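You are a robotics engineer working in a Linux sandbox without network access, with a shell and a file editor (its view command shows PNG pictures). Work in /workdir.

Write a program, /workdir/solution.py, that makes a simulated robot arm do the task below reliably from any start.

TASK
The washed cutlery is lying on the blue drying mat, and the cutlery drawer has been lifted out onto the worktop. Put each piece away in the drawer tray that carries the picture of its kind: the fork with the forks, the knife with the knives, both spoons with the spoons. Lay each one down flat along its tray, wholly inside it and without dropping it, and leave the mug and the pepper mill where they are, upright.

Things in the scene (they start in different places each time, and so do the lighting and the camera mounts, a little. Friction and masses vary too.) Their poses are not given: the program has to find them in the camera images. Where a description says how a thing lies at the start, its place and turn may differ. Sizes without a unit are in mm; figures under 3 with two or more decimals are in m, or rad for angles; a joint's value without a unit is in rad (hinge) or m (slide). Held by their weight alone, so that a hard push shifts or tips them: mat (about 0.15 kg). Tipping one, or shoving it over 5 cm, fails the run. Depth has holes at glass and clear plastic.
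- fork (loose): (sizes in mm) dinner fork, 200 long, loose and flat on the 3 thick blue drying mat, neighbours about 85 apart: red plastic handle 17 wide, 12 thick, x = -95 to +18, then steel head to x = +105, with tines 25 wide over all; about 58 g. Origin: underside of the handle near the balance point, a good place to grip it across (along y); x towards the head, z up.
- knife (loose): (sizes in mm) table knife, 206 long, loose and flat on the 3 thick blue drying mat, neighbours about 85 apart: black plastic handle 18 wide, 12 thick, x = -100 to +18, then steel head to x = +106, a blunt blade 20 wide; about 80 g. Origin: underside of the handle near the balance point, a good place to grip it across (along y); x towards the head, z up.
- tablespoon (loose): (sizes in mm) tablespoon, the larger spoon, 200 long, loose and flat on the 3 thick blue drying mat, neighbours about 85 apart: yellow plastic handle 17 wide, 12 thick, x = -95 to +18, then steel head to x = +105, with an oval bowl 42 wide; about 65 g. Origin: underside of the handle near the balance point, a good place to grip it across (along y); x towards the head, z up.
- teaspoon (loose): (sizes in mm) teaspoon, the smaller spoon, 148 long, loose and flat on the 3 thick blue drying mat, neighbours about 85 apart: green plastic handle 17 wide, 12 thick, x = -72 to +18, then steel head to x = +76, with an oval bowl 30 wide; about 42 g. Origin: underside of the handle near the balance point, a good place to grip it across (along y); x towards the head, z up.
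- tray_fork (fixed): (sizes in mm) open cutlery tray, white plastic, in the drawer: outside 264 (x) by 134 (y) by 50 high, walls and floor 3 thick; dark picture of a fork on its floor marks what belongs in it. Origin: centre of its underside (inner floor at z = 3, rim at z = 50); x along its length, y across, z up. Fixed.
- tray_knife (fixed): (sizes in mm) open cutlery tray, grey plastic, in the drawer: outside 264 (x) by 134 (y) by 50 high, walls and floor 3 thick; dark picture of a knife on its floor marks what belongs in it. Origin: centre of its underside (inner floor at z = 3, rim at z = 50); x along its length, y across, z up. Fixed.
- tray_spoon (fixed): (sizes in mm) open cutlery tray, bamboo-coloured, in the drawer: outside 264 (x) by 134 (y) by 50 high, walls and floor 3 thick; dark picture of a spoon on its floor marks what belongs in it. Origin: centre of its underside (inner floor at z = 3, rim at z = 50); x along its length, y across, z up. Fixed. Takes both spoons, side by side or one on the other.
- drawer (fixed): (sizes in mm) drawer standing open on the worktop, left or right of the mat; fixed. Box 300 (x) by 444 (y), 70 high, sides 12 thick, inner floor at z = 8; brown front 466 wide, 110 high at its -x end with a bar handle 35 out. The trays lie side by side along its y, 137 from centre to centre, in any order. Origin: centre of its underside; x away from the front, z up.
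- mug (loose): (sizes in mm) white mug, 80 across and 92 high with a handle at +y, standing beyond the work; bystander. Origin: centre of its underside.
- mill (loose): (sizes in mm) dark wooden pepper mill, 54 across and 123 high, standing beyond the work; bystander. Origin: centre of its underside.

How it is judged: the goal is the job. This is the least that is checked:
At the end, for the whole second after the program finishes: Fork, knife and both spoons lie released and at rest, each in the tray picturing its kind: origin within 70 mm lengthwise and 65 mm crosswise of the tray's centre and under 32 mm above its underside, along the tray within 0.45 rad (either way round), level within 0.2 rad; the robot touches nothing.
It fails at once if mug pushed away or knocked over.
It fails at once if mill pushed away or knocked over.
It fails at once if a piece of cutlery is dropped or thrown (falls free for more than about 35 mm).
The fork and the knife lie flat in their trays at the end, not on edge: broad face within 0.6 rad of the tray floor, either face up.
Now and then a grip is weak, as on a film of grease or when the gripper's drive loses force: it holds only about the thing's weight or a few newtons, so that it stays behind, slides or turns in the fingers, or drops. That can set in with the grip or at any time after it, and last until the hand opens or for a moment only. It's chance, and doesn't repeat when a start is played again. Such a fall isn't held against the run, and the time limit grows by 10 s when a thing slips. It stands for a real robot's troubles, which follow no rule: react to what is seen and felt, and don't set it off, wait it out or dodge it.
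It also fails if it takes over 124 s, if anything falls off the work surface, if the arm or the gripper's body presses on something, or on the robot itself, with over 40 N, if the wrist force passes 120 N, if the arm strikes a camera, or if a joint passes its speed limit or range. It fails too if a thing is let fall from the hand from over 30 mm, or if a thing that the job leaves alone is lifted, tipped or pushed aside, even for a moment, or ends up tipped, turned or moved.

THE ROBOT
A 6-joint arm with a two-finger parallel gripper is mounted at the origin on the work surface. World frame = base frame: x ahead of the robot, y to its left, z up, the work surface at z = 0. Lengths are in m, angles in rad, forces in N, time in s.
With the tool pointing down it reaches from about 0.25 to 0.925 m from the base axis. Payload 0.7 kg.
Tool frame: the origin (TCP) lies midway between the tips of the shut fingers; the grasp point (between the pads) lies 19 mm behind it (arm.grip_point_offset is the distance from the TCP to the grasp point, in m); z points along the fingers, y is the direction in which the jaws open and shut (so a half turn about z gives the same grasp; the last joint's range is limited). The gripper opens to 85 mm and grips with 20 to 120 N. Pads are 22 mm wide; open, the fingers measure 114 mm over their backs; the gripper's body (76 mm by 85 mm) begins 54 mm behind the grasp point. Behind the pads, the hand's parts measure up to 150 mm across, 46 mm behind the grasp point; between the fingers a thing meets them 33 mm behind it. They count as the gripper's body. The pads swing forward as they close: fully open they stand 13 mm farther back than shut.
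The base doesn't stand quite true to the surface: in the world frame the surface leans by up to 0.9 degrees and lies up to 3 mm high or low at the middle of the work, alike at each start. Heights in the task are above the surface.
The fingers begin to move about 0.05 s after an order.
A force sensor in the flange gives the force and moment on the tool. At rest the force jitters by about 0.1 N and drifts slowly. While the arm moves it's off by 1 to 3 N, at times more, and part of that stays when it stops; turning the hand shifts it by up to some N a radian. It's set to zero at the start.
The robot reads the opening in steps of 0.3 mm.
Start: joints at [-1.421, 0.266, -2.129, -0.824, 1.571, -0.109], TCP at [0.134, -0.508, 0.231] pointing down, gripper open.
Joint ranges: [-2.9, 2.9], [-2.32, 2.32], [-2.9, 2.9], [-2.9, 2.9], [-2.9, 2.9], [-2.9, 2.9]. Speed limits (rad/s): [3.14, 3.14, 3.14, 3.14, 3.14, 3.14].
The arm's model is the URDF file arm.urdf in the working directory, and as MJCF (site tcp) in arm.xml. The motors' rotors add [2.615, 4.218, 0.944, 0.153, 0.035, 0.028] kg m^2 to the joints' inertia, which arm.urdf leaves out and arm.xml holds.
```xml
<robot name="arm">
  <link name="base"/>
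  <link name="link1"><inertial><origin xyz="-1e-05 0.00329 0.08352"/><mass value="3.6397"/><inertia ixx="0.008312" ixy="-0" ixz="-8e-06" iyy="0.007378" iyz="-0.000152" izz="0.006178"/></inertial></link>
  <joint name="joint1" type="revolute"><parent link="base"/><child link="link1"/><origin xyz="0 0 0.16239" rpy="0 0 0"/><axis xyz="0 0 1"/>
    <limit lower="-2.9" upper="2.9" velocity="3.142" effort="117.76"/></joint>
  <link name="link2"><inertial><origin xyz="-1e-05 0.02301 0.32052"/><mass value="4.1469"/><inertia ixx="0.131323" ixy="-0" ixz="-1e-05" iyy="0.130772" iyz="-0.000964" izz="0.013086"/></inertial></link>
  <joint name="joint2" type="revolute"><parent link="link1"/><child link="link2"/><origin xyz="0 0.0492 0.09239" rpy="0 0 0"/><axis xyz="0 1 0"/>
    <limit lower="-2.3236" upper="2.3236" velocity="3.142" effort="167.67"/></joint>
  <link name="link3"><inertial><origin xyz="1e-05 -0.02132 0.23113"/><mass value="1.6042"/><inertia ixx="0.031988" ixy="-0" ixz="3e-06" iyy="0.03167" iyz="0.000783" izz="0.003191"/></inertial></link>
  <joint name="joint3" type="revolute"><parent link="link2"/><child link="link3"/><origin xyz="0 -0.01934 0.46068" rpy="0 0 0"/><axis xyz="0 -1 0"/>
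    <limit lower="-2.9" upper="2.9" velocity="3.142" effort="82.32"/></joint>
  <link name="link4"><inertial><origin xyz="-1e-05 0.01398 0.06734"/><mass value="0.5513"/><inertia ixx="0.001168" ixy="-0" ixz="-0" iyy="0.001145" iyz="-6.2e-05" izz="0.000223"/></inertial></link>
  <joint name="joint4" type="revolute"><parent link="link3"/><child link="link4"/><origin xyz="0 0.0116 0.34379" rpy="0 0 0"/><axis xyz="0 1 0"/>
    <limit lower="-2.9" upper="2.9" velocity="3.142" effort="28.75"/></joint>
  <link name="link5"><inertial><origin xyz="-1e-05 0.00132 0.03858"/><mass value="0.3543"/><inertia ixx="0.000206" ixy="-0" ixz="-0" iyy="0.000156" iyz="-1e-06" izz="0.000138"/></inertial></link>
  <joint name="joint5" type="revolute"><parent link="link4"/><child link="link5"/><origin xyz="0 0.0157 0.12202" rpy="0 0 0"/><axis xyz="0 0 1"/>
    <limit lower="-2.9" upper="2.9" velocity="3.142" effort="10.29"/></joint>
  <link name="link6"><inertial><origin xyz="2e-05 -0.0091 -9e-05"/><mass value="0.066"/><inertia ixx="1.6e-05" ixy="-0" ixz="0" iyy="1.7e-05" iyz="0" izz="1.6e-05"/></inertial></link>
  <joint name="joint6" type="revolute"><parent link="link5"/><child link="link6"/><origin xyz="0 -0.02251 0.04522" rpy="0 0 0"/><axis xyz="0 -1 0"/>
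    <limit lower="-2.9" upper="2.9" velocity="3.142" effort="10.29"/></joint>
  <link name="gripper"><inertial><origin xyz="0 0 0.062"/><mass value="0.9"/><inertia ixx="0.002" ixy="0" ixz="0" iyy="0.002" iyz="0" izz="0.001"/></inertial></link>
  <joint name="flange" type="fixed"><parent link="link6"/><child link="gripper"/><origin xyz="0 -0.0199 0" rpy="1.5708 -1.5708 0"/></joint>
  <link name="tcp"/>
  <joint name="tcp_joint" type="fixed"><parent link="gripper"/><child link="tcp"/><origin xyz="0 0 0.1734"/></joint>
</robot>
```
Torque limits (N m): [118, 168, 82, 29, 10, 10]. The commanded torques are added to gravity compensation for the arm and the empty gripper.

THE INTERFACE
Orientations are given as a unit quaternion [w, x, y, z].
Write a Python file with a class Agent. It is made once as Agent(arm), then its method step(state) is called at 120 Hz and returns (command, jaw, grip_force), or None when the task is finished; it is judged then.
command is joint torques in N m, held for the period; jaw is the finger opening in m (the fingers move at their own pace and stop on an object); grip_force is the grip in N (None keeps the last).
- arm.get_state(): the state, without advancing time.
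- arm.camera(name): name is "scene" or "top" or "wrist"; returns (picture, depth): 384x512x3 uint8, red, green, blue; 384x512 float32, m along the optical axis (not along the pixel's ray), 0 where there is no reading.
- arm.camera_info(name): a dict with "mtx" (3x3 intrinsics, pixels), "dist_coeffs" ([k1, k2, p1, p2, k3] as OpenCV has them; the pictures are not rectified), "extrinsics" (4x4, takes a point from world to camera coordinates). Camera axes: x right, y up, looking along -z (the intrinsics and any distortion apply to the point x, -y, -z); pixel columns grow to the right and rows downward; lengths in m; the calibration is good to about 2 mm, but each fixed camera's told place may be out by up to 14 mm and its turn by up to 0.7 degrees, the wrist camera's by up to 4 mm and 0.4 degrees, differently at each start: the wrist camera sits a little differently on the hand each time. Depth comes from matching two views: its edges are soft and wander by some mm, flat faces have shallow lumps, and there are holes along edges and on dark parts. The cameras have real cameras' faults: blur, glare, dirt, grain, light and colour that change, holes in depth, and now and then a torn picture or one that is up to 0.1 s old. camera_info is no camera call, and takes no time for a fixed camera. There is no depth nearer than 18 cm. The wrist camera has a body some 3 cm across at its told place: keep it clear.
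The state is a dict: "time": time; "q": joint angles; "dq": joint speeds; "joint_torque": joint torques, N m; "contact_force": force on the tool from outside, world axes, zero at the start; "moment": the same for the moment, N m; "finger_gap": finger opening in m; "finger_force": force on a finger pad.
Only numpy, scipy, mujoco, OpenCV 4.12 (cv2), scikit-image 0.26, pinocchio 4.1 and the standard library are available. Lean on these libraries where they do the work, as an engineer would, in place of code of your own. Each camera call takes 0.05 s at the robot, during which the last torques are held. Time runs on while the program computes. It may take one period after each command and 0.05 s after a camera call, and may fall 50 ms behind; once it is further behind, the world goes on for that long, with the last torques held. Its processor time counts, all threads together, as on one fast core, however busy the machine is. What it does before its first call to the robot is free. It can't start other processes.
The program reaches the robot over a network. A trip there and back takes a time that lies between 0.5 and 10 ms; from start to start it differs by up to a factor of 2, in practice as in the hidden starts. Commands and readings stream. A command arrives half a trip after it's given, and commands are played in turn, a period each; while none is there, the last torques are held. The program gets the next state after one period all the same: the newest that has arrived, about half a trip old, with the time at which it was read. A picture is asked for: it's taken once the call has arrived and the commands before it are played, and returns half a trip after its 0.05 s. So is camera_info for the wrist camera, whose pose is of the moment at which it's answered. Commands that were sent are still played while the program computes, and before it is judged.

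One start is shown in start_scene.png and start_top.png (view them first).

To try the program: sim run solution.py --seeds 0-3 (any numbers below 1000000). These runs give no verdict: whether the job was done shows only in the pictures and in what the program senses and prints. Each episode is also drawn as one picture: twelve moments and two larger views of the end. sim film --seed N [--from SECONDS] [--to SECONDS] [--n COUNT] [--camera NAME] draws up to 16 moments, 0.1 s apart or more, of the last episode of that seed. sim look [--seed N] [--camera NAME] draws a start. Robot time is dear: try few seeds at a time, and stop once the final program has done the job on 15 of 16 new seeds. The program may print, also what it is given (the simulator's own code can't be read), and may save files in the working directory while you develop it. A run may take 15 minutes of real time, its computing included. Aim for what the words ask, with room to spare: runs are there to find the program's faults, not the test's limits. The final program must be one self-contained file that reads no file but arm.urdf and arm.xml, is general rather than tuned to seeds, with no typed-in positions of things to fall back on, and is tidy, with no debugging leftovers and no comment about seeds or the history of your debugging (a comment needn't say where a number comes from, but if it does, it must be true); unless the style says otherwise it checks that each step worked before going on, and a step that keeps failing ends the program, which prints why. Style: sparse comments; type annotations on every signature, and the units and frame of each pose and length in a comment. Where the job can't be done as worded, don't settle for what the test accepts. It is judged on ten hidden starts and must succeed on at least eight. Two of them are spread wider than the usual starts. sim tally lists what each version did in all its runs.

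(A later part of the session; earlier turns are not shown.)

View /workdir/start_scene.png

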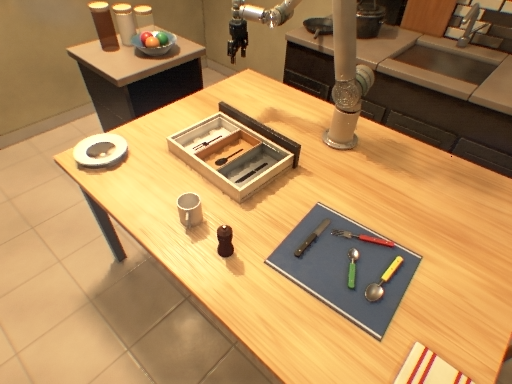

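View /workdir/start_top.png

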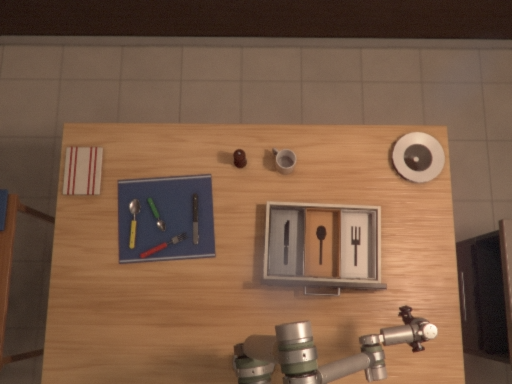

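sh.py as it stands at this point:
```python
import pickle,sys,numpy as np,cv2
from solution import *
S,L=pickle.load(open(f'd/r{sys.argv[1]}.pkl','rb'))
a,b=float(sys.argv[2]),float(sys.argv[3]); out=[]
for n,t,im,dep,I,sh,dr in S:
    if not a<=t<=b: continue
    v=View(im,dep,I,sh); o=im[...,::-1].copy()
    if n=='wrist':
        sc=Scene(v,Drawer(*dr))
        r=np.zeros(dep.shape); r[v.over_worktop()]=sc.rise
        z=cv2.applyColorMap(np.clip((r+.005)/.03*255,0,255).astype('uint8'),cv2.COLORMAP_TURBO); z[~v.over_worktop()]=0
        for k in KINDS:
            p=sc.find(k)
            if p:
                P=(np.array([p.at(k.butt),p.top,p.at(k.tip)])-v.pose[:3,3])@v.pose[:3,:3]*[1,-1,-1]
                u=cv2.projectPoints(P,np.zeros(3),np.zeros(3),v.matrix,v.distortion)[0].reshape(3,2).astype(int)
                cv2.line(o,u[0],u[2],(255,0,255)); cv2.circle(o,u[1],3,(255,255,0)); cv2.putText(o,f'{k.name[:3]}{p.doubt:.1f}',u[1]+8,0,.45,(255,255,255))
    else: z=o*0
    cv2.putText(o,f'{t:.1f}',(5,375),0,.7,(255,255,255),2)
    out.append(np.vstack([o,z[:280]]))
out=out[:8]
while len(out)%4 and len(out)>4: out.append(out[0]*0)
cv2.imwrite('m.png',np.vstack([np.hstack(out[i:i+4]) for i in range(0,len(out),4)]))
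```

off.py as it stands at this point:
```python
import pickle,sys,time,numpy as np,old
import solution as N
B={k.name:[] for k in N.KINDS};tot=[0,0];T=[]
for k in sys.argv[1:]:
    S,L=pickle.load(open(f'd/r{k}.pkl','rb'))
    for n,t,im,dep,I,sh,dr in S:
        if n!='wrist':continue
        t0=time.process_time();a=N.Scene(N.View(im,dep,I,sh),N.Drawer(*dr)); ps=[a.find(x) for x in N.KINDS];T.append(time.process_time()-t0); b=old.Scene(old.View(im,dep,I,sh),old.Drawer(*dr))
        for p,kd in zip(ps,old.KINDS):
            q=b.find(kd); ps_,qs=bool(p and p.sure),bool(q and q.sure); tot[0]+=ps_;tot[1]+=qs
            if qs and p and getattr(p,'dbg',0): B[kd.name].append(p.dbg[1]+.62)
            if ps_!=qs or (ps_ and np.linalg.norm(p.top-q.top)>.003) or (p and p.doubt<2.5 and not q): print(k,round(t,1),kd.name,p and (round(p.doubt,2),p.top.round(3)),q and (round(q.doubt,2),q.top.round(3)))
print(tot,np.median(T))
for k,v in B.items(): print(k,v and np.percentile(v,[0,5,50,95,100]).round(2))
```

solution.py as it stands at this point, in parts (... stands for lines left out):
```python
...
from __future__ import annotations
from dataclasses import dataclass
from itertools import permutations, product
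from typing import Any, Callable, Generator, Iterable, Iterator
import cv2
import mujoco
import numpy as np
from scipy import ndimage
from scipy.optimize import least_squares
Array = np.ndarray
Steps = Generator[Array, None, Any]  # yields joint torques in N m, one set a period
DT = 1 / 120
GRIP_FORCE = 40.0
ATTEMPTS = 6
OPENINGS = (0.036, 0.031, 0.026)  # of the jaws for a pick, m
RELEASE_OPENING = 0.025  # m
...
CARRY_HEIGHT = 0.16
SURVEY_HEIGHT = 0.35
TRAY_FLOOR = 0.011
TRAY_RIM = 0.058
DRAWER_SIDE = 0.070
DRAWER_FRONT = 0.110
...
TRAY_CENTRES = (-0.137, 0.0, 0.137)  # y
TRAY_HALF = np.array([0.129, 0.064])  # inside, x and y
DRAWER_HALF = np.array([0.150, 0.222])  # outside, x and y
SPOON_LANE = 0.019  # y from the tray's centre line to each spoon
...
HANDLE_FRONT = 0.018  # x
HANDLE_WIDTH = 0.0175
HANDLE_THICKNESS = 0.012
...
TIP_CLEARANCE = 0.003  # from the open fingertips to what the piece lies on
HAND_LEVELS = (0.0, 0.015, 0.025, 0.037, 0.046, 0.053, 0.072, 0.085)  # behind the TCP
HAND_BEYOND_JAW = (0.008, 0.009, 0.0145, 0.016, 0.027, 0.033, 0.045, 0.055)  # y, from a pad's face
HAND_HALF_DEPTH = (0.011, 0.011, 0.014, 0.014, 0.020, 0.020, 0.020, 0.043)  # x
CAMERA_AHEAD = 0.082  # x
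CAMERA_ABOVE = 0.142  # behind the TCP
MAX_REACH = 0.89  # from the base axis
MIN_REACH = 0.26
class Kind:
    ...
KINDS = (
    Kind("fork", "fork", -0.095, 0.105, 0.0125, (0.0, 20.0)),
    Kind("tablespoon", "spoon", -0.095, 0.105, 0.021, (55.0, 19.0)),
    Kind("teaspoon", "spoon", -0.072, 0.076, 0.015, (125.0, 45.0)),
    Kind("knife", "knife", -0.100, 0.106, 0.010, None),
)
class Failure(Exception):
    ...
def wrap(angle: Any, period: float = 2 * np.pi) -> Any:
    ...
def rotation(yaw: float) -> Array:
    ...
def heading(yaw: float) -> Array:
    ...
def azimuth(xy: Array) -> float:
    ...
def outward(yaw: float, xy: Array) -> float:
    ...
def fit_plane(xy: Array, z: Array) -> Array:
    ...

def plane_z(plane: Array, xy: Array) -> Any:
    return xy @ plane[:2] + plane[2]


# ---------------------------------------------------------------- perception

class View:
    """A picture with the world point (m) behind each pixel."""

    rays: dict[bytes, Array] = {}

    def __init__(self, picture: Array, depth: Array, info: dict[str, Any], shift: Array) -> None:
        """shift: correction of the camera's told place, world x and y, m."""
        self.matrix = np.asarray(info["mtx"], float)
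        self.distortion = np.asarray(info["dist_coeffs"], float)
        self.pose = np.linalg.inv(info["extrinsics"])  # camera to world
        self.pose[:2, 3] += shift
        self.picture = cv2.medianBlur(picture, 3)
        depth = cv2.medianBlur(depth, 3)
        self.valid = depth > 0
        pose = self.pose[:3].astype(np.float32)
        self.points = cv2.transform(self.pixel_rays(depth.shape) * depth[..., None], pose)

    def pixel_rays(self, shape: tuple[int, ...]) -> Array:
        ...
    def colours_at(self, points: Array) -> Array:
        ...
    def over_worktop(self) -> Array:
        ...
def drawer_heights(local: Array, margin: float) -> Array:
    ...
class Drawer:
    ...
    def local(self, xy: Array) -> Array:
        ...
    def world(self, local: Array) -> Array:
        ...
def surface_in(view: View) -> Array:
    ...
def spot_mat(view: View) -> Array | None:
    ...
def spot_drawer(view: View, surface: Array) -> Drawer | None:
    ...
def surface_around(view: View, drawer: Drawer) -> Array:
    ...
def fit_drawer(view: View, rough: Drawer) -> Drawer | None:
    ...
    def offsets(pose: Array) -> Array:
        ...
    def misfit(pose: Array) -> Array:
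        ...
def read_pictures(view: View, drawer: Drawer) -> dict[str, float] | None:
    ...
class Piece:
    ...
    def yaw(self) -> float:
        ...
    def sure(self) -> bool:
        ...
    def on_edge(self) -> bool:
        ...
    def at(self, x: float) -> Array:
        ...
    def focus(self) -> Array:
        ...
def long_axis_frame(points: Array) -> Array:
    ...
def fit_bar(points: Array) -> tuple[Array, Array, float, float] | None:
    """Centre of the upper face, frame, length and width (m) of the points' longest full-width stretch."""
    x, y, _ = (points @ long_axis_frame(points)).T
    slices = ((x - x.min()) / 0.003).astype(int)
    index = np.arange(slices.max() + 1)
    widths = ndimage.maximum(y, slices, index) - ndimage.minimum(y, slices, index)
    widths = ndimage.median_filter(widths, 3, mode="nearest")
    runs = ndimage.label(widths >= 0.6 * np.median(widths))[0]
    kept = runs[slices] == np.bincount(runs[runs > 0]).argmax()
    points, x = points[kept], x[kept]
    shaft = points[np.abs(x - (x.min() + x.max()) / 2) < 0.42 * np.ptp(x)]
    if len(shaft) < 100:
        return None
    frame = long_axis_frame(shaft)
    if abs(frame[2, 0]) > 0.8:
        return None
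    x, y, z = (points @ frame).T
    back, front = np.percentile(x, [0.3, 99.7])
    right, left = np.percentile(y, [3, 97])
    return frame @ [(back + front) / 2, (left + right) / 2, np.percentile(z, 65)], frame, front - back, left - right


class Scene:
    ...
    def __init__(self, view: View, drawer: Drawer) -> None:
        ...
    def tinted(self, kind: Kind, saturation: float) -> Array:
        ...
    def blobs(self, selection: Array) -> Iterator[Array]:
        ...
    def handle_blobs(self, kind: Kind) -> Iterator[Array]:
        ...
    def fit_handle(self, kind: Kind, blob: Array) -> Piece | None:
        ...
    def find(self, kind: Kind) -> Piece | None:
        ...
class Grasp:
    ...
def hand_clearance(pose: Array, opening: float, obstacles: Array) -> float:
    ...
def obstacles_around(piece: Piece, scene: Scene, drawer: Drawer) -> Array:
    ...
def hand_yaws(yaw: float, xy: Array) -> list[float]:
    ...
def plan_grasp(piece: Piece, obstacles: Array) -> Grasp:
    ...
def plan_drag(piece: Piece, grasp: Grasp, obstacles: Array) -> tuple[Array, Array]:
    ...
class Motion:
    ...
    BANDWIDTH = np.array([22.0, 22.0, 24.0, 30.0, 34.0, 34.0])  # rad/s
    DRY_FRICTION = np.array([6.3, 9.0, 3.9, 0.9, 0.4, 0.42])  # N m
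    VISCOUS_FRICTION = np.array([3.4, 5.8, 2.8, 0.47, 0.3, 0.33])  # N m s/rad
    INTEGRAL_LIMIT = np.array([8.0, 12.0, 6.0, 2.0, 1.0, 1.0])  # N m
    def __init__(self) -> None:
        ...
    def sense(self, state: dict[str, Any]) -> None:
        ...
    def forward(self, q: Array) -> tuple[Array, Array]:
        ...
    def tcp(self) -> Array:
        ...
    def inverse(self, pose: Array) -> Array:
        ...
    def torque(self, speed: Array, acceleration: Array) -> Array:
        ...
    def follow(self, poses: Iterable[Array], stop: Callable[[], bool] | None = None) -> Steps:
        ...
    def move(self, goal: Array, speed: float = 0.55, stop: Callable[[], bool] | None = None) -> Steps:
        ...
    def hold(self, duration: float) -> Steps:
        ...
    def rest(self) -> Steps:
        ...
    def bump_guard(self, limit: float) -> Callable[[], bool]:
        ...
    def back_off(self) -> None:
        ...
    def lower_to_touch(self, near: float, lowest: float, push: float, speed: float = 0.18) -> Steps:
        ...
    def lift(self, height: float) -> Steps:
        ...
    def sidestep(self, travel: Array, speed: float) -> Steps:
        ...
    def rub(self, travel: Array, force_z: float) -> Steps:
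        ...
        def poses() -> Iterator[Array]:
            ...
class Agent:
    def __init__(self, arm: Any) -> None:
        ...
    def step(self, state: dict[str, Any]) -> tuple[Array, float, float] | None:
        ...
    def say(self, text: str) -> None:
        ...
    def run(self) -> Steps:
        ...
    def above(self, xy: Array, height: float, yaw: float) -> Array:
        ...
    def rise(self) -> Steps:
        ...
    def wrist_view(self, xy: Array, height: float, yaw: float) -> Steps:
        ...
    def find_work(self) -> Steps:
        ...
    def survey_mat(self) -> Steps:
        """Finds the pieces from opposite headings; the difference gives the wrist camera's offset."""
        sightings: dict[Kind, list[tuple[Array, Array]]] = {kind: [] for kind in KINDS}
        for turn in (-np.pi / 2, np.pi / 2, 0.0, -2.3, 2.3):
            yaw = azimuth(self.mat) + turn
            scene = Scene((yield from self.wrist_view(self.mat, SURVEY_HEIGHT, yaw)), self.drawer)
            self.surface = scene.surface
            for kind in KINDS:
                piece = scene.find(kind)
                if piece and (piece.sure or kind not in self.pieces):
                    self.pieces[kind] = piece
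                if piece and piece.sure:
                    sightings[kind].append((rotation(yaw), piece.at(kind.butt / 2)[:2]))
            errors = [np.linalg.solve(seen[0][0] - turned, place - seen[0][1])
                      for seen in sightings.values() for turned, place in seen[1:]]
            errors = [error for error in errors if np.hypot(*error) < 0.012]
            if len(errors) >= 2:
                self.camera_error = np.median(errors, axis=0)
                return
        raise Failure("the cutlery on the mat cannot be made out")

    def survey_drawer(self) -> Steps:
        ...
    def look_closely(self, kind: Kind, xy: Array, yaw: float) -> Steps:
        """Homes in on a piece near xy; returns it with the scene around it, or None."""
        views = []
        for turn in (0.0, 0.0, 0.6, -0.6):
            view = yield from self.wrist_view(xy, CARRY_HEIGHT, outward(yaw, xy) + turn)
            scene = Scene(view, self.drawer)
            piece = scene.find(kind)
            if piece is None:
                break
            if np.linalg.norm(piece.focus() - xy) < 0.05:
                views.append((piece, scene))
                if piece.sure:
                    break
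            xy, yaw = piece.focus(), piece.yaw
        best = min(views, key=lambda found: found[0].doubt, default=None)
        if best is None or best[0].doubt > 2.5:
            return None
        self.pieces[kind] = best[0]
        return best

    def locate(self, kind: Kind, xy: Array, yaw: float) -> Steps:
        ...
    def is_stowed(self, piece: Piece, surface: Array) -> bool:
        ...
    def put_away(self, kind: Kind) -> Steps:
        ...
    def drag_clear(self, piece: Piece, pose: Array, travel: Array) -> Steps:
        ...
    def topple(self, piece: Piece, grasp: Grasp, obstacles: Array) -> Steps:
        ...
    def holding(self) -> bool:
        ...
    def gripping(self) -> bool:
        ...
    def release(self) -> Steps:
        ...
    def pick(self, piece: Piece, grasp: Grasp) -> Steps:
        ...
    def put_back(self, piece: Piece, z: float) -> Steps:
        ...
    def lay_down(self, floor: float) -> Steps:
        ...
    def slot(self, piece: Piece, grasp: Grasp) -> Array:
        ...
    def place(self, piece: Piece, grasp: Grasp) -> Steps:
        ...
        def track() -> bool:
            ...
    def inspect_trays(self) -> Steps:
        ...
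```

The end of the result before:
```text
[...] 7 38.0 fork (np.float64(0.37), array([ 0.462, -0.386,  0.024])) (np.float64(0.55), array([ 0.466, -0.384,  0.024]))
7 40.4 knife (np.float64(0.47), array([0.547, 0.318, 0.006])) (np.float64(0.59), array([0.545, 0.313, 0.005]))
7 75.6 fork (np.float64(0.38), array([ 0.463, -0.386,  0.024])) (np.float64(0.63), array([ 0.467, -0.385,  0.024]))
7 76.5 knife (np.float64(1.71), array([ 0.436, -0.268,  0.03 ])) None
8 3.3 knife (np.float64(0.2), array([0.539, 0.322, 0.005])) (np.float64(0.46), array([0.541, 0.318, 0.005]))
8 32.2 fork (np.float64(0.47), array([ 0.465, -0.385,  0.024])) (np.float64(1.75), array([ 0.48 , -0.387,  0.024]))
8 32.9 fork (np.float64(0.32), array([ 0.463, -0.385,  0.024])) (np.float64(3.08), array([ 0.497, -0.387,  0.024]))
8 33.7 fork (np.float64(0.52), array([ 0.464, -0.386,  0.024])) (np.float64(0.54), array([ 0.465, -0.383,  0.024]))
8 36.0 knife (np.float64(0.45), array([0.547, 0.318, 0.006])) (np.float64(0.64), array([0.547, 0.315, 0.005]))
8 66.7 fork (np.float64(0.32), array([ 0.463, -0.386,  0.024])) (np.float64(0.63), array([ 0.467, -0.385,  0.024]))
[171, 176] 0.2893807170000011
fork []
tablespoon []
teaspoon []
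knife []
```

```bash
cd /workdir; python sh.py 6 3 8; mv m.png m2.png; python sh.py 6 72 73; mv m.png m3.png; python sh.py 7 9 9.5;  python -c "
import cv2,numpy as np
cv2.imwrite('m.png',np.hstack([cv2.imread(f) for f in ('m2.png','m3.png','m.png')]))"
```

View /workdir/m.png

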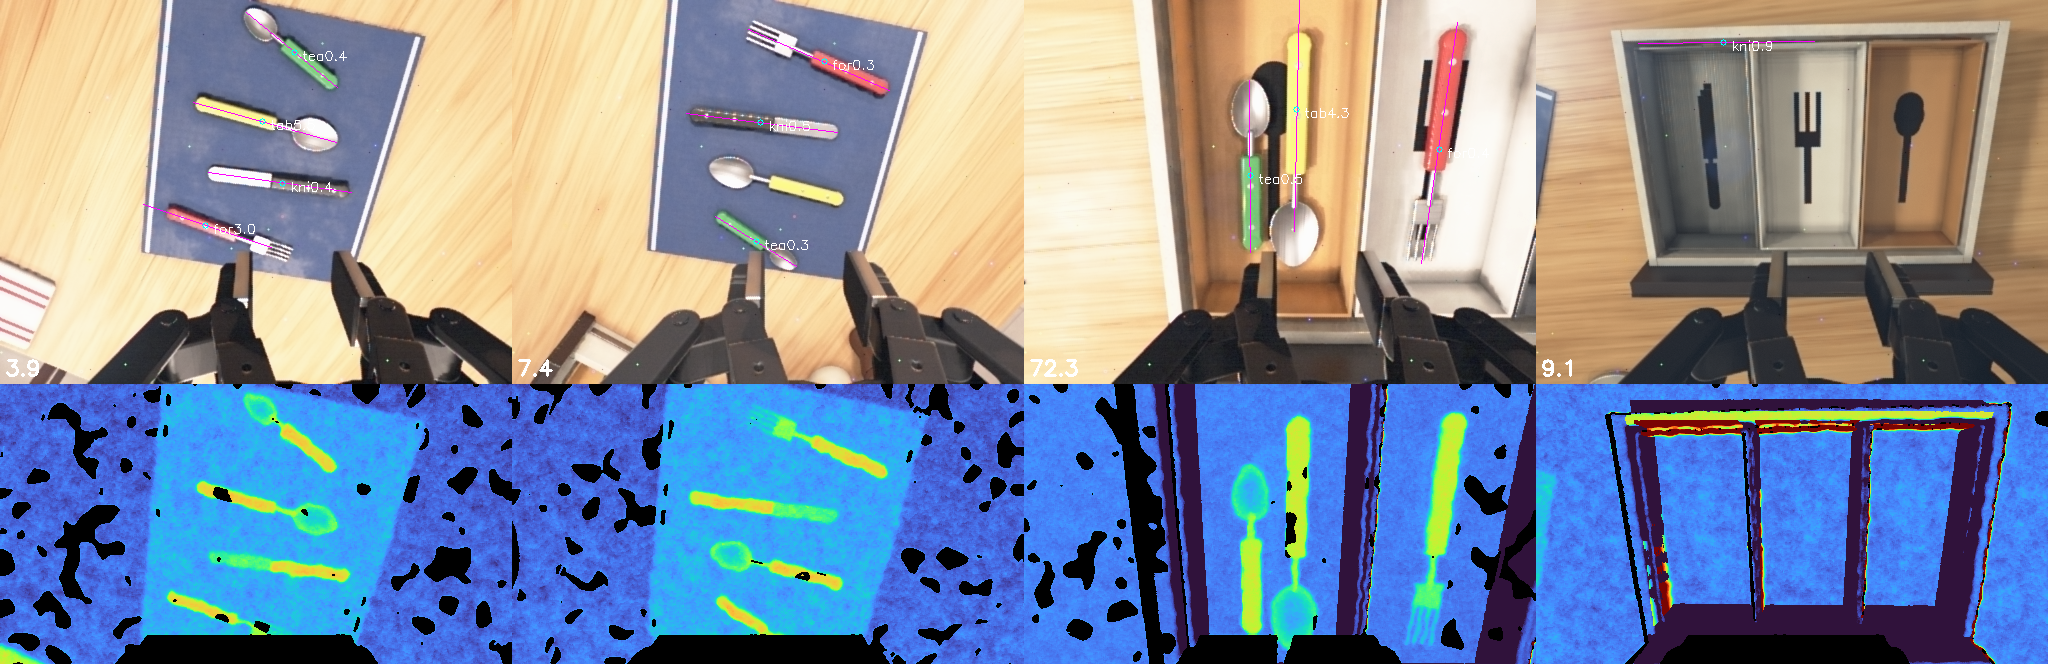

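```bash
cd /workdir; python - <<'E'
s=open('solution.py').read()
def rep(a,b):
    global s
    assert s.count(a)==1,(s.count(a),a); s=s.replace(a,b)
rep("class View:",'''def fill_holes(depth: Array, picture: Array) -> Array:
    """Gives each pixel of a small hole the depth of a nearby pixel of like colour."""
    _, labels, stats, _ = cv2.connectedComponentsWithStats((depth == 0).astype(np.uint8))
    rows, columns = np.nonzero((depth == 0) & (stats[labels, cv2.CC_STAT_AREA] < 2000))
    colour = picture[rows, columns].astype(np.int16)
    filled, best = depth.copy(), np.full(len(rows), 70)
    for reach, down, right in product((2, 4, 8, 13), (-1, 0, 1), (-1, 0, 1)):
        source = (np.clip(rows + reach * down, 0, depth.shape[0] - 1),
                  np.clip(columns + reach * right, 0, depth.shape[1] - 1))
        cost = np.abs(picture[source] - colour).sum(axis=1) + 2 * reach
        better = (cost < best) & (depth[source] > 0)
        filled[rows[better], columns[better]] = depth[source][better]
        best[better] = cost[better]
    return filled


class View:''')
rep("depth = cv2.medianBlur(depth, 3)","depth = cv2.medianBlur(fill_holes(cv2.medianBlur(depth, 3), self.picture), 3)")
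rep("""                piece = scene.find(kind)
                if piece and (piece.sure or kind not in self.pieces):
                    self.pieces[kind] = piece
                if piece and piece.sure:
""","""                piece = scene.find(kind)
                if piece is None or np.linalg.norm(piece.top[:2] - self.mat) > 0.25:
                    continue
                if piece.top[2] - plane_z(scene.surface, piece.top[:2]) > 0.022:
                    continue
                if kind not in self.pieces or piece.doubt < self.pieces[kind].doubt:
                    self.pieces[kind] = piece
                if piece.sure:
""")
rep("widths = ndimage.median_filter(widths, 3, mode=\"nearest\")","widths = ndimage.median_filter(widths, 5, mode=\"nearest\")")
open('solution.py','w').write(s)
E
OMP_NUM_THREADS=1 python off.py 5 6 7 8 9; (cat solution.py wrap.txt inj.txt; echo "INJ={'fork':.27,'tablespoon':.33,'teaspoon':.28,'knife':.3}") > dbg.py; sim run dbg.py --seeds 6,7
```

```text
5 23.3 fork (np.float64(2.06), array([ 0.528, -0.153,  0.016])) (np.float64(0.8), array([ 0.528, -0.153,  0.016]))
5 47.4 knife (np.float64(1.07), array([0.496, 0.368, 0.   ])) (np.float64(0.87), array([0.497, 0.367, 0.001]))
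6 3.9 tablespoon (np.float64(0.36), array([0.478, 0.228, 0.011])) (np.float64(5.07), array([0.479, 0.228, 0.011]))
6 7.4 teaspoon (np.float64(0.16), array([0.496, 0.129, 0.013])) (np.float64(0.48), array([0.493, 0.128, 0.013]))
6 13.0 tablespoon (np.float64(0.35), array([0.482, 0.225, 0.01 ])) (np.float64(1.17), array([0.492, 0.228, 0.009]))
6 32.2 tablespoon (np.float64(0.38), array([0.482, 0.225, 0.011])) (np.float64(5.76), array([0.484, 0.224, 0.011]))
6 32.8 tablespoon (np.float64(0.3), array([0.483, 0.223, 0.011])) (np.float64(4.69), array([0.529, 0.234, 0.01 ]))
6 33.7 tablespoon (np.float64(0.33), array([0.483, 0.225, 0.011])) (np.float64(0.56), array([0.486, 0.225, 0.011]))
6 35.1 tablespoon (np.float64(0.33), array([0.482, 0.224, 0.011])) (np.float64(0.73), array([0.486, 0.223, 0.011]))
6 58.9 knife (np.float64(1.15), array([0.412, 0.286, 0.01 ])) (np.float64(0.66), array([0.412, 0.286, 0.01 ]))
6 70.2 knife (np.float64(1.38), array([ 0.44 , -0.517,  0.029])) (np.float64(0.82), array([ 0.44 , -0.516,  0.029]))
6 71.3 tablespoon (np.float64(0.33), array([ 0.466, -0.262,  0.026])) (np.float64(5.16), array([ 0.466, -0.262,  0.026]))
7 3.4 knife (np.float64(0.22), array([0.539, 0.322, 0.006])) (np.float64(0.52), array([0.541, 0.318, 0.006]))
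7 9.1 knife (np.float64(0.92), array([ 0.599, -0.3  ,  0.052])) (np.float64(1.36), array([ 0.593, -0.357,  0.052]))
7 36.4 fork (np.float64(0.33), array([ 0.462, -0.386,  0.024])) (np.float64(1.73), array([ 0.48 , -0.387,  0.024]))
7 37.1 fork (np.float64(0.5), array([ 0.465, -0.386,  0.024])) (np.float64(2.69), array([ 0.491, -0.388,  0.024]))
7 38.0 fork (np.float64(0.37), array([ 0.462, -0.386,  0.024])) (np.float64(0.55), array([ 0.466, -0.384,  0.024]))
7 40.4 knife (np.float64(0.47), array([0.547, 0.318, 0.006])) (np.float64(0.59), array([0.545, 0.313, 0.005]))
7 75.6 fork (np.float64(0.38), array([ 0.463, -0.386,  0.024])) (np.float64(0.63), array([ 0.467, -0.385,  0.024]))
7 75.6 teaspoon (np.float64(0.32), array([ 0.445, -0.264,  0.029])) (np.float64(0.64), array([ 0.448, -0.263,  0.03 ]))
7 76.5 knife (np.float64(2.2), array([ 0.441, -0.265,  0.03 ])) None
7 85.1 teaspoon (np.float64(0.19), array([ 0.458, -0.543,  0.034])) (np.float64(0.57), array([ 0.465, -0.543,  0.034]))
8 3.3 knife (np.float64(0.2), array([0.539, 0.322, 0.005])) (np.float64(0.46), array([0.541, 0.318, 0.005]))
8 9.0 knife (np.float64(0.9), array([ 0.599, -0.301,  0.052])) (np.float64(1.08), array([ 0.276, -0.525,  0.115]))
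8 32.2 fork (np.float64(0.47), array([ 0.465, -0.385,  0.024])) (np.float64(1.75), array([ 0.48 , -0.387,  0.024]))
8 32.9 fork (np.float64(0.27), array([ 0.463, -0.385,  0.024])) (np.float64(3.08), array([ 0.497, -0.387,  0.024]))
8 33.7 fork (np.float64(0.52), array([ 0.464, -0.386,  0.024])) (np.float64(0.54), array([ 0.465, -0.383,  0.024]))
8 36.0 knife (np.float64(0.46), array([0.547, 0.318, 0.006])) (np.float64(0.64), array([0.547, 0.315, 0.005]))
8 66.7 fork (np.float64(0.32), array([ 0.463, -0.386,  0.024])) (np.float64(0.63), array([ 0.467, -0.385,  0.024]))
[183, 176] 0.2828562865000013
fork []
tablespoon []
teaspoon []
knife []
seed 6: ran (90.66 s, 1.48 s of it while the program computed)
  peaks (forces smoothed over 0.04 s; joint_speed as a share of its limit): {'wrist_N': 12.67, 'joint_speed': 0.62}
  printed:
       9.8 s  trays from right to left: spoon, fork, knife
      11.8 s     pick fork top [0.4725 0.2031 0.0114] ax [ 1.    0.02 -0.  ] th 0.0121 w 0.0155 doubt 0.39 open 0.036 along 0.0 clr 0.0651
      14.8 s     touch near 0.0184 low -0.0106 -> -0.003777433347371101 herr 0.0000
      16.4 s     gap 0.0156 f 41.0
      17.2 s  INJECT
      18.1 s  the fork slipped out of the hand
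      19.6 s     fork at [  4. 150.] yaw -0.11 pitch -0.00 h 11.8 doubt 0.30 False
      19.6 s     pick fork top [ 0.4654 -0.129   0.0241] ax [ 0.99 -0.13 -0.  ] th 0.0119 w 0.0164 doubt 0.30 open 0.036 along 0.0 clr 0.0043
      22.4 s     touch near 0.0279 low -0.0011 -> 0.00893171932425385 herr -0.0032
      24.0 s     gap 0.0156 f 40.8
      26.7 s     touch near 0.0265 low -0.0035 -> 0.014172532751954348 herr -0.0032
      28.7 s     fork at [-1.  1.] yaw 0.00 pitch -0.00 h 11.8 doubt 0.34 True
      28.7 s  the fork lies in its tray
      31.7 s     pick tablespoon top [0.4718 0.483  0.0077] ax [ 0.99 -0.12  0.  ] th 0.0121 w 0.0164 doubt 0.33 open 0.036 along 0.0 clr 0.0316
      34.5 s     touch near 0.0115 low -0.0175 -> -0.0076906709666013096 herr -0.0032
      36.2 s     gap 0.0156 f 41.8
      37.7 s  INJECT
      39.2 s  the tablespoon slipped out of the hand
      40.2 s     tablespoon at [ -8. 293.] yaw 0.06 pitch -0.00 h 11.6 doubt 0.46 False
      40.2 s     pick tablespoon top [ 0.4534 -0.1233  0.024 ] ax [ 1.    0.04 -0.  ] th 0.0118 w 0.0163 doubt 0.46 open 0.026 along 0.0 clr 0.0039
      44.7 s     touch near 0.0277 low -0.0013 -> 0.00967127657632022 herr -0.0033
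      45.5 s  no firm grip on the tablespoon
      46.9 s     gap 0.0251 f 0.0
      47.5 s     tablespoon at [ -8. 295.] yaw 0.07 pitch -0.00 h 11.7 doubt 0.36 False
      47.5 s     pick tablespoon top [ 0.4532 -0.1218  0.0239] ax [ 1.    0.04 -0.  ] th 0.0119 w 0.0165 doubt 0.36 open 0.026 along -0.012 clr 0.0042
      50.2 s     touch near 0.0286 low -0.0004 -> 0.009643639563926276 herr -0.0024
      51.8 s     gap 0.0156 f 40.7
      54.9 s     touch near 0.0288 low -0.0012 -> 0.01666775308721724 herr -0.0024
      56.8 s     tablespoon at [-1. 20.] yaw -0.01 pitch 0.00 h 11.8 doubt 0.38 True
      56.8 s  the tablespoon lies in its tray
      59.3 s     pick teaspoon top [0.3515 0.2712 0.0107] ax [ 0.73  0.68 -0.01] th 0.0121 w 0.0159 doubt 0.20 open 0.036 along 0.0 clr 1.0000
      62.2 s     touch near 0.0153 low -0.0137 -> -0.004827610978852398 herr -0.0024
      63.8 s     gap 0.0156 f 40.4
      64.9 s  INJECT
      66.3 s  the teaspoon slipped out of the hand
      67.9 s     teaspoon at [-42. 270.] yaw 0.46 pitch -0.01 h 11.7 doubt 0.29 False
      67.9 s     pick teaspoon top [ 0.422  -0.1466  0.0244] ax [ 0.91  0.42 -0.01] th 0.0120 w 0.0161 doubt 0.29 open 0.036 along 0.0 clr 0.0088
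      70.6 s     touch near 0.0279 low -0.0011 -> 0.009158023777214336 herr -0.0035
      72.2 s     gap 0.0156 f 40.7
      75.3 s     touch near 0.0283 low -0.0017 -> 0.01636882567907863 herr -0.0033
      77.3 s     teaspoon at [-18. -18.] yaw -0.01 pitch 0.00 h 11.8 doubt 0.35 True
      77.3 s  the teaspoon lies in its tray
      80.5 s     pick knife top [0.4658 0.3942 0.0089] ax [-0.85  0.53 -0.  ] th 0.0121 w 0.0168 doubt 0.32 open 0.036 along 0.0 clr 1.0000
      83.2 s     touch near 0.0127 low -0.0163 -> -0.0064892016596570234 herr -0.0033
      84.9 s     gap 0.0166 f 40.5
      86.0 s  INJECT
      86.7 s  the knife slipped out of the hand
      88.0 s     knife at [-11. -49.] yaw 0.05 pitch 0.00 h 11.8 doubt 0.35 True
      88.0 s  the knife lies in its tray
      88.9 s     fork at [-0.  1.] yaw -0.01 pitch 0.00 h 11.8 doubt 0.29 True
      88.9 s     tablespoon at [-0. 20.] yaw -0.01 pitch -0.00 h 11.3 doubt 0.26 True
      88.9 s     teaspoon at [-17. -18.] yaw -0.01 pitch -0.01 h 11.3 doubt 0.30 True
      88.9 s     knife at [ -9. -50.] yaw 0.02 pitch 0.01 h 12.1 doubt 0.67 True
      88.9 s  done: all four pieces were seen lying in their trays
    saved 10 camerr [0.0014 0.0033]
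seed 7: ran (96.94 s, 1.48 s of it while the program computed)
  peaks (forces smoothed over 0.04 s; joint_speed as a share of its limit): {'wrist_N': 12.53, 'joint_speed': 0.64}
  printed:
       8.2 s  trays from right to left: knife, spoon, fork
      10.5 s     pick fork top [ 0.5017 -0.2851  0.0167] ax [-1.    0.08  0.  ] th 0.0120 w 0.0155 doubt 0.35 open 0.036 along 0.0 clr 0.0311
      13.4 s     touch near 0.0237 low -0.0053 -> 0.0030277032160281325 herr 0.0000
      15.0 s     gap 0.0156 f 41.1
      16.2 s  INJECT
      17.5 s  the fork slipped out of the hand
      19.2 s     fork at [  -2. -248.] yaw 0.05 pitch 0.01 h 11.7 doubt 0.32 False
      19.2 s     pick fork top [0.535  0.1961 0.018 ] ax [-1.    0.    0.01] th 0.0118 w 0.0161 doubt 0.32 open 0.026 along 0.008 clr -0.0007
      23.5 s     touch near 0.0234 low -0.0056 -> 0.006590486716750943 herr -0.0016
      25.1 s     gap 0.0156 f 41.0
      28.0 s     touch near 0.0185 low -0.0115 -> 0.006393558021960177 herr 0.0006
      30.0 s     fork at [1. 0.] yaw 0.00 pitch 0.00 h 11.7 doubt 0.39 True
      30.0 s  the fork lies in its tray
      33.3 s     pick tablespoon top [ 0.4508 -0.411   0.0184] ax [-0.7  -0.71  0.01] th 0.0122 w 0.0156 doubt 0.27 open 0.036 along 0.0 clr 0.0201
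      36.1 s     touch near 0.0260 low -0.0030 -> 0.004734499057234137 herr 0.0006
      37.8 s     gap 0.0156 f 41.7
      39.0 s  INJECT
      40.2 s  the tablespoon slipped out of the hand
      41.9 s     pick tablespoon top [0.5135 0.0301 0.0094] ax [-0.87  0.49 -0.  ] th 0.0121 w 0.0161 doubt 0.30 open 0.036 along -0.025 clr 0.0050
      44.7 s     touch near 0.0147 low -0.0143 -> -0.0041577086386614115 herr -0.0017
      46.4 s     gap 0.0156 f 41.5
      49.4 s     touch near 0.0187 low -0.0113 -> 0.006230827266871353 herr -0.0016
      51.4 s     tablespoon at [ -0. -18.] yaw 0.00 pitch 0.00 h 11.6 doubt 0.29 True
      51.4 s  the tablespoon lies in its tray
      53.5 s     pick teaspoon top [ 0.4641 -0.2135  0.0155] ax [ 0.98  0.18 -0.01] th 0.0120 w 0.0158 doubt 0.13 open 0.036 along 0.0 clr 1.0000
      56.3 s     touch near 0.0210 low -0.0080 -> 0.002012647014292157 herr -0.0016
      57.1 s  no firm grip on the teaspoon
      58.6 s     gap 0.0251 f 0.0
      59.1 s     pick teaspoon top [ 0.4641 -0.2135  0.0157] ax [ 0.98  0.18 -0.01] th 0.0120 w 0.0162 doubt 0.32 open 0.036 along 0.0 clr 1.0000
      61.9 s     touch near 0.0212 low -0.0078 -> 0.002030326095309204 herr -0.0015
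      63.6 s     gap 0.0156 f 41.2
      64.5 s  INJECT
      65.4 s  the teaspoon slipped out of the hand
      66.2 s     teaspoon at [ -32. -118.] yaw -0.03 pitch -0.01 h 11.5 doubt 0.19 False
      66.2 s     pick teaspoon top [0.4978 0.1909 0.0179] ax [ 1.   -0.08 -0.01] th 0.0119 w 0.0156 doubt 0.19 open 0.026 along 0.0 clr 0.0049
      68.8 s     touch near 0.0233 low -0.0057 -> 0.00525378795355394 herr -0.0017
      70.4 s     gap 0.0156 f 41.4
      73.1 s     touch near 0.0192 low -0.0108 -> 0.006459492373992459 herr -0.0007
      75.1 s     teaspoon at [-18.  20.] yaw -0.01 pitch -0.00 h 11.6 doubt 0.15 True
      75.1 s  the teaspoon lies in its tray
      78.1 s     pick knife top [ 0.5465 -0.4389  0.0189] ax [-0.92 -0.4   0.01] th 0.0121 w 0.0176 doubt 0.12 open 0.036 along 0.0 clr 1.0000
      80.9 s     touch near 0.0252 low -0.0038 -> 0.005142378127259317 herr -0.0007
      82.5 s     gap 0.0166 f 40.8
      83.8 s  INJECT
      84.6 s  the knife slipped out of the hand
      85.1 s     knife at [-5.  3.] yaw 0.61 pitch 0.01 h 11.6 doubt 0.53 False
      85.1 s     pick knife top [0.5284 0.1747 0.0182] ax [-0.85 -0.53  0.01] th 0.0120 w 0.0171 doubt 0.53 open 0.036 along 0.0 clr 0.0110
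      88.0 s     touch near 0.0234 low -0.0056 -> 0.004623250158697079 herr -0.0018
      89.6 s     gap 0.0166 f 41.2
      92.3 s     touch near 0.0206 low -0.0094 -> 0.0078119686994607695 herr -0.0016
      94.2 s     knife at [-0.  1.] yaw 0.00 pitch 0.01 h 11.7 doubt 0.31 True
      94.2 s  the knife lies in its tray
      95.2 s     fork at [-2. -1.] yaw 0.01 pitch 0.00 h 11.6 doubt 0.32 True
      95.2 s     tablespoon at [ -1. -19.] yaw 0.01 pitch -0.00 h 11.3 doubt 0.21 True
      95.2 s     teaspoon at [-18.  19.] yaw 0.00 pitch -0.01 h 11.5 doubt 0.06 True
      95.2 s     knife at [0. 0.] yaw -0.00 pitch 0.00 h 11.5 doubt 0.28 True
      95.2 s  done: all four pieces were seen lying in their trays
    saved 11 camerr [0.0021 0.0011]
seed 6 drawn, picture: /workdir/pics/film_12_6.png
seed 7 drawn, picture: /workdir/pics/film_12_7.png
2 run
```

```bash
cd /workdir; python - <<'E'
import pickle,numpy as np
np.set_printoptions(precision=4,suppress=True,linewidth=170)
for k,a in((10,45.0),(11,56.6)):
    S,L=pickle.load(open(f'd/r{k}.pkl','rb'))
    m=(L[:,0]>a)&(L[:,0]<a+.55); print(L[m][::6][:,[0,10,14,15,16]].T)
E
cat > inj3.txt <<'E'

_D=Agent
class Agent(_D):
    def __init__(s,arm):
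        super().__init__(arm); s.d3=set()
    def place(s,p,g):
        n=p.kind.name
        if n in s.d3 or n not in PUT: return (yield from super().place(p,g))
        s.d3.add(n); x,y,yaw,h=PUT[n]; xy=s.drawer.world(np.array([x,y]))
        yield from s.motion.move(s.above(xy,CARRY_HEIGHT,outward(s.drawer.yaw+yaw,xy)))
        yield from s.motion.move(s.above(xy,h,s.motion.pose[3]),.2)
        yield from s.release(); s.say('PUT'); return xy
E
sed -i 's/yield from s.motion.lift(-.115); s.jaw=.026/yield from s.motion.lift(-.11); yield from s.motion.lower_to_touch(1,-.01,3.); yield from s.motion.lift(.003); s.jaw=.022/' inj2.txt
(cat solution.py wrap.txt inj3.txt; echo "PUT={'fork':(0,0,1.57,.065),'tablespoon':(0.02,.112,1.4,.065),'teaspoon':(0,.243,0,.075),'knife':(0,-.03,.9,.065)}") > dbg.py; sim run dbg.py --seeds 8;  (cat solution.py wrap.txt inj2.txt; echo "PITCH={};ROLL={'fork':1.15,'knife':-1.15,'teaspoon':1.3,'tablespoon':-1.3}") > dbg.py; sim run dbg.py --seeds 9
```

```text
[[45.0083 45.0583 45.1083 45.1583 45.2083 45.2583 45.3083 45.3583 45.4083 45.4583 45.5083]
 [ 0.5277 -0.0015 -0.0633  0.2393 14.2201 10.9862 10.3306  1.8422  1.837  -0.3229 -0.243 ]
 [ 0.0261  0.0261  0.0261  0.0224  0.0156  0.0156  0.0156  0.0156  0.0156  0.0166  0.0169]
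 [ 0.      0.      0.      0.     41.1336 41.8633 41.8344 41.0854 41.161  10.643   1.7792]
 [ 0.026   0.026   0.      0.      0.      0.      0.      0.      0.      0.      0.    ]]
[[56.6083 56.6583 56.7083 56.7583 56.8083 56.8583 56.9083 56.9583 57.0083 57.0583 57.1083]
 [-0.4463 -0.4063 -0.2427 -0.0538 -0.8545  3.8128  6.5668  7.1452  1.9027  2.1761 -0.708 ]
 [ 0.0359  0.0359  0.0356  0.0288  0.0214  0.0156  0.0156  0.0156  0.0156  0.0156  0.0166]
 [ 0.      0.      0.      0.      0.     41.4921 42.0828 42.1251 41.6293 41.7212 11.9731]
 [ 0.036   0.      0.      0.      0.      0.      0.      0.      0.      0.      0.025 ]]
seed 8: ran (110.1 s, 1.81 s of it while the program computed)
  peaks (forces smoothed over 0.04 s; joint_speed as a share of its limit): {'wrist_N': 29.03, 'joint_speed': 0.63}
  printed:
       9.4 s  trays from right to left: spoon, fork, knife
      11.7 s     pick fork top [0.4146 0.2454 0.0071] ax [-0.99 -0.17 -0.  ] th 0.0121 w 0.0164 doubt 0.31 open 0.036 along 0.0 clr 0.0416
      14.4 s     touch near 0.0141 low -0.0149 -> -0.004395783994890601 herr 0.0000
      16.0 s     gap 0.0156 f 40.9
      19.9 s  PUT
      23.6 s     fork at [1. 8.] yaw 1.57 pitch -0.03 h 58.3 doubt 0.26 False
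      23.6 s     pick fork top [ 0.4215 -0.3076  0.0695] ax [-0.05  1.   -0.03] th 0.0592 w 0.0162 doubt 0.26 open 0.036 along 0.0 clr 1.0000
      26.1 s     touch near 0.0770 low 0.0570 -> None herr 0.0005
      27.0 s     gap 0.0159 f 41.8
      30.6 s     touch near 0.0256 low -0.0044 -> 0.013303836181340734 herr 0.0005
      32.5 s     fork at [0. 3.] yaw -0.00 pitch 0.00 h 11.9 doubt 0.16 True
      32.5 s  the fork lies in its tray
      34.4 s     pick tablespoon top [0.477  0.1514 0.0085] ax [-1.   -0.02  0.  ] th 0.0121 w 0.0169 doubt 0.11 open 0.036 along 0.0 clr 1.0000
      37.2 s     touch near 0.0160 low -0.0130 -> -0.0031136762999802725 herr 0.0005
      38.8 s     gap 0.0156 f 40.5
      42.0 s  PUT
      42.6 s     tablespoon at [ 25. 263.] yaw 1.40 pitch 0.07 h 64.0 doubt 0.84 False
      42.6 s     pick tablespoon top [ 0.4382 -0.1883  0.0734] ax [0.11 0.99 0.07] th 0.0588 w 0.0173 doubt 0.84 open 0.036 along 0.0 clr 0.0672
      44.7 s     touch near 0.0808 low 0.0608 -> None herr 0.0004
      45.7 s     gap 0.0159 f 42.1
      49.8 s     touch near 0.0276 low -0.0024 -> 0.01539568187021037 herr 0.0004
      51.7 s     tablespoon at [12. 21.] yaw -0.00 pitch 0.00 h 11.6 doubt 0.33 True
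      51.7 s  the tablespoon lies in its tray
      54.9 s     pick teaspoon top [0.4301 0.4082 0.0049] ax [ 0.98  0.21 -0.01] th 0.0121 w 0.0166 doubt 0.32 open 0.036 along 0.0 clr 0.0422
      57.6 s     touch near 0.0123 low -0.0167 -> -0.006661428407277459 herr 0.0004
      59.2 s     gap 0.0156 f 41.2
      62.7 s  PUT
      63.3 s  dragging the teaspoon into the open
      67.9 s     touch near 0.0172 low 0.0012 -> 0.009933443147989524 herr 0.0004
      72.0 s     pick teaspoon top [ 0.4059 -0.0312  0.0079] ax [ 1.    0.08 -0.  ] th 0.0120 w 0.0155 doubt 0.38 open 0.026 along 0.0 clr 0.0003
      76.7 s     touch near 0.0153 low -0.0137 -> -0.00258358612524337 herr 0.0004
      78.3 s     gap 0.0156 f 40.6
      81.8 s     touch near 0.0295 low -0.0005 -> 0.017674173549811212 herr 0.0015
      83.8 s     teaspoon at [-19. -17.] yaw -0.01 pitch -0.01 h 11.5 doubt 0.36 True
      83.8 s  the teaspoon lies in its tray
      86.8 s     pick knife top [0.4735 0.333  0.0059] ax [ 0.99  0.14 -0.  ] th 0.0121 w 0.0182 doubt 0.24 open 0.036 along 0.0 clr 1.0000
      89.6 s     touch near 0.0144 low -0.0146 -> -0.0055982575113958655 herr 0.0015
      91.2 s     gap 0.0166 f 40.3
      95.5 s  PUT
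      98.8 s     knife at [  -7. -130.] yaw 0.32 pitch 0.01 h 23.5 doubt 0.63 False
      98.8 s     pick knife top [ 0.4163 -0.3021  0.035 ] ax [-0.93 -0.37  0.01] th 0.0240 w 0.0202 doubt 0.63 open 0.036 along 0.0 clr 0.0186
     101.4 s     touch near 0.0425 low 0.0225 -> None herr 0.0005
     102.6 s     gap 0.0169 f 39.0
     105.2 s     touch near 0.0231 low -0.0069 -> 0.010829409130145046 herr 0.0005
     107.2 s     knife at [-1.  2.] yaw 0.00 pitch 0.00 h 11.9 doubt 0.21 True
     107.2 s  the knife lies in its tray
     108.3 s     fork at [-1.  7.] yaw -0.02 pitch -0.00 h 11.3 doubt 0.23 True
     108.3 s     tablespoon at [11. 21.] yaw -0.01 pitch 0.01 h 11.9 doubt 0.48 True
     108.3 s     teaspoon at [-21. -18.] yaw -0.00 pitch 0.00 h 11.6 doubt 0.55 True
     108.3 s     knife at [-3.  1.] yaw 0.01 pitch 0.00 h 11.5 doubt 0.21 True
     108.3 s  done: all four pieces were seen lying in their trays
    saved 12 camerr [0.0027 0.0031]
seed 8 drawn, picture: /workdir/pics/film_13_8.png
1 run
seed 9: stopped at 40.28 s: the arm or the gripper's body pressed on something with over 40 N (arm forearm on mat_c0) (40.28 s, 0.85 s of it while the program computed)
  peaks (forces smoothed over 0.04 s; joint_speed as a share of its limit): {'wrist_N': 8.76, 'joint_speed': 0.65}
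  printed:
       7.9 s  trays from right to left: spoon, fork, knife
      10.0 s     pick fork top [ 0.5334 -0.1512  0.0129] ax [ 0.91  0.41 -0.  ] th 0.0120 w 0.0161 doubt 0.27 open 0.036 along 0.0 clr 0.0156
      12.7 s     touch near 0.0199 low -0.0091 -> 0.0010400463806930216 herr 0.0000
      14.4 s     gap 0.0156 f 40.9
      17.8 s     touch near 1.0000 low -0.0100 -> 0.025467854693542125 herr 0.0001
      20.8 s  ROLLED
      21.4 s     pick fork top [ 0.5294 -0.1443  0.0129] ax [ 0.91  0.42 -0.  ] th 0.0120 w 0.0156 doubt 0.31 open 0.036 along 0.0 clr 0.0094
      24.2 s     touch near 0.0200 low -0.0090 -> 0.0009592837637838747 herr 0.0001
      25.9 s     gap 0.0156 f 41.0
      29.4 s     touch near 0.0169 low -0.0131 -> 0.005824413314279131 herr 0.0001
      31.4 s     fork at [1. 1.] yaw 0.01 pitch 0.00 h 11.8 doubt 0.26 True
      31.4 s  the fork lies in its tray
      33.9 s     pick tablespoon top [ 0.4547 -0.3418  0.0157] ax [ 1.   -0.08  0.  ] th 0.0120 w 0.0163 doubt 0.17 open 0.036 along 0.0 clr 0.0389
      36.8 s     touch near 0.0228 low -0.0062 -> 0.0038221648142623965 herr 0.0001
      38.4 s     gap 0.0156 f 41.2
seed 9 drawn, picture: /workdir/pics/film_14_9.png
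1 run
```

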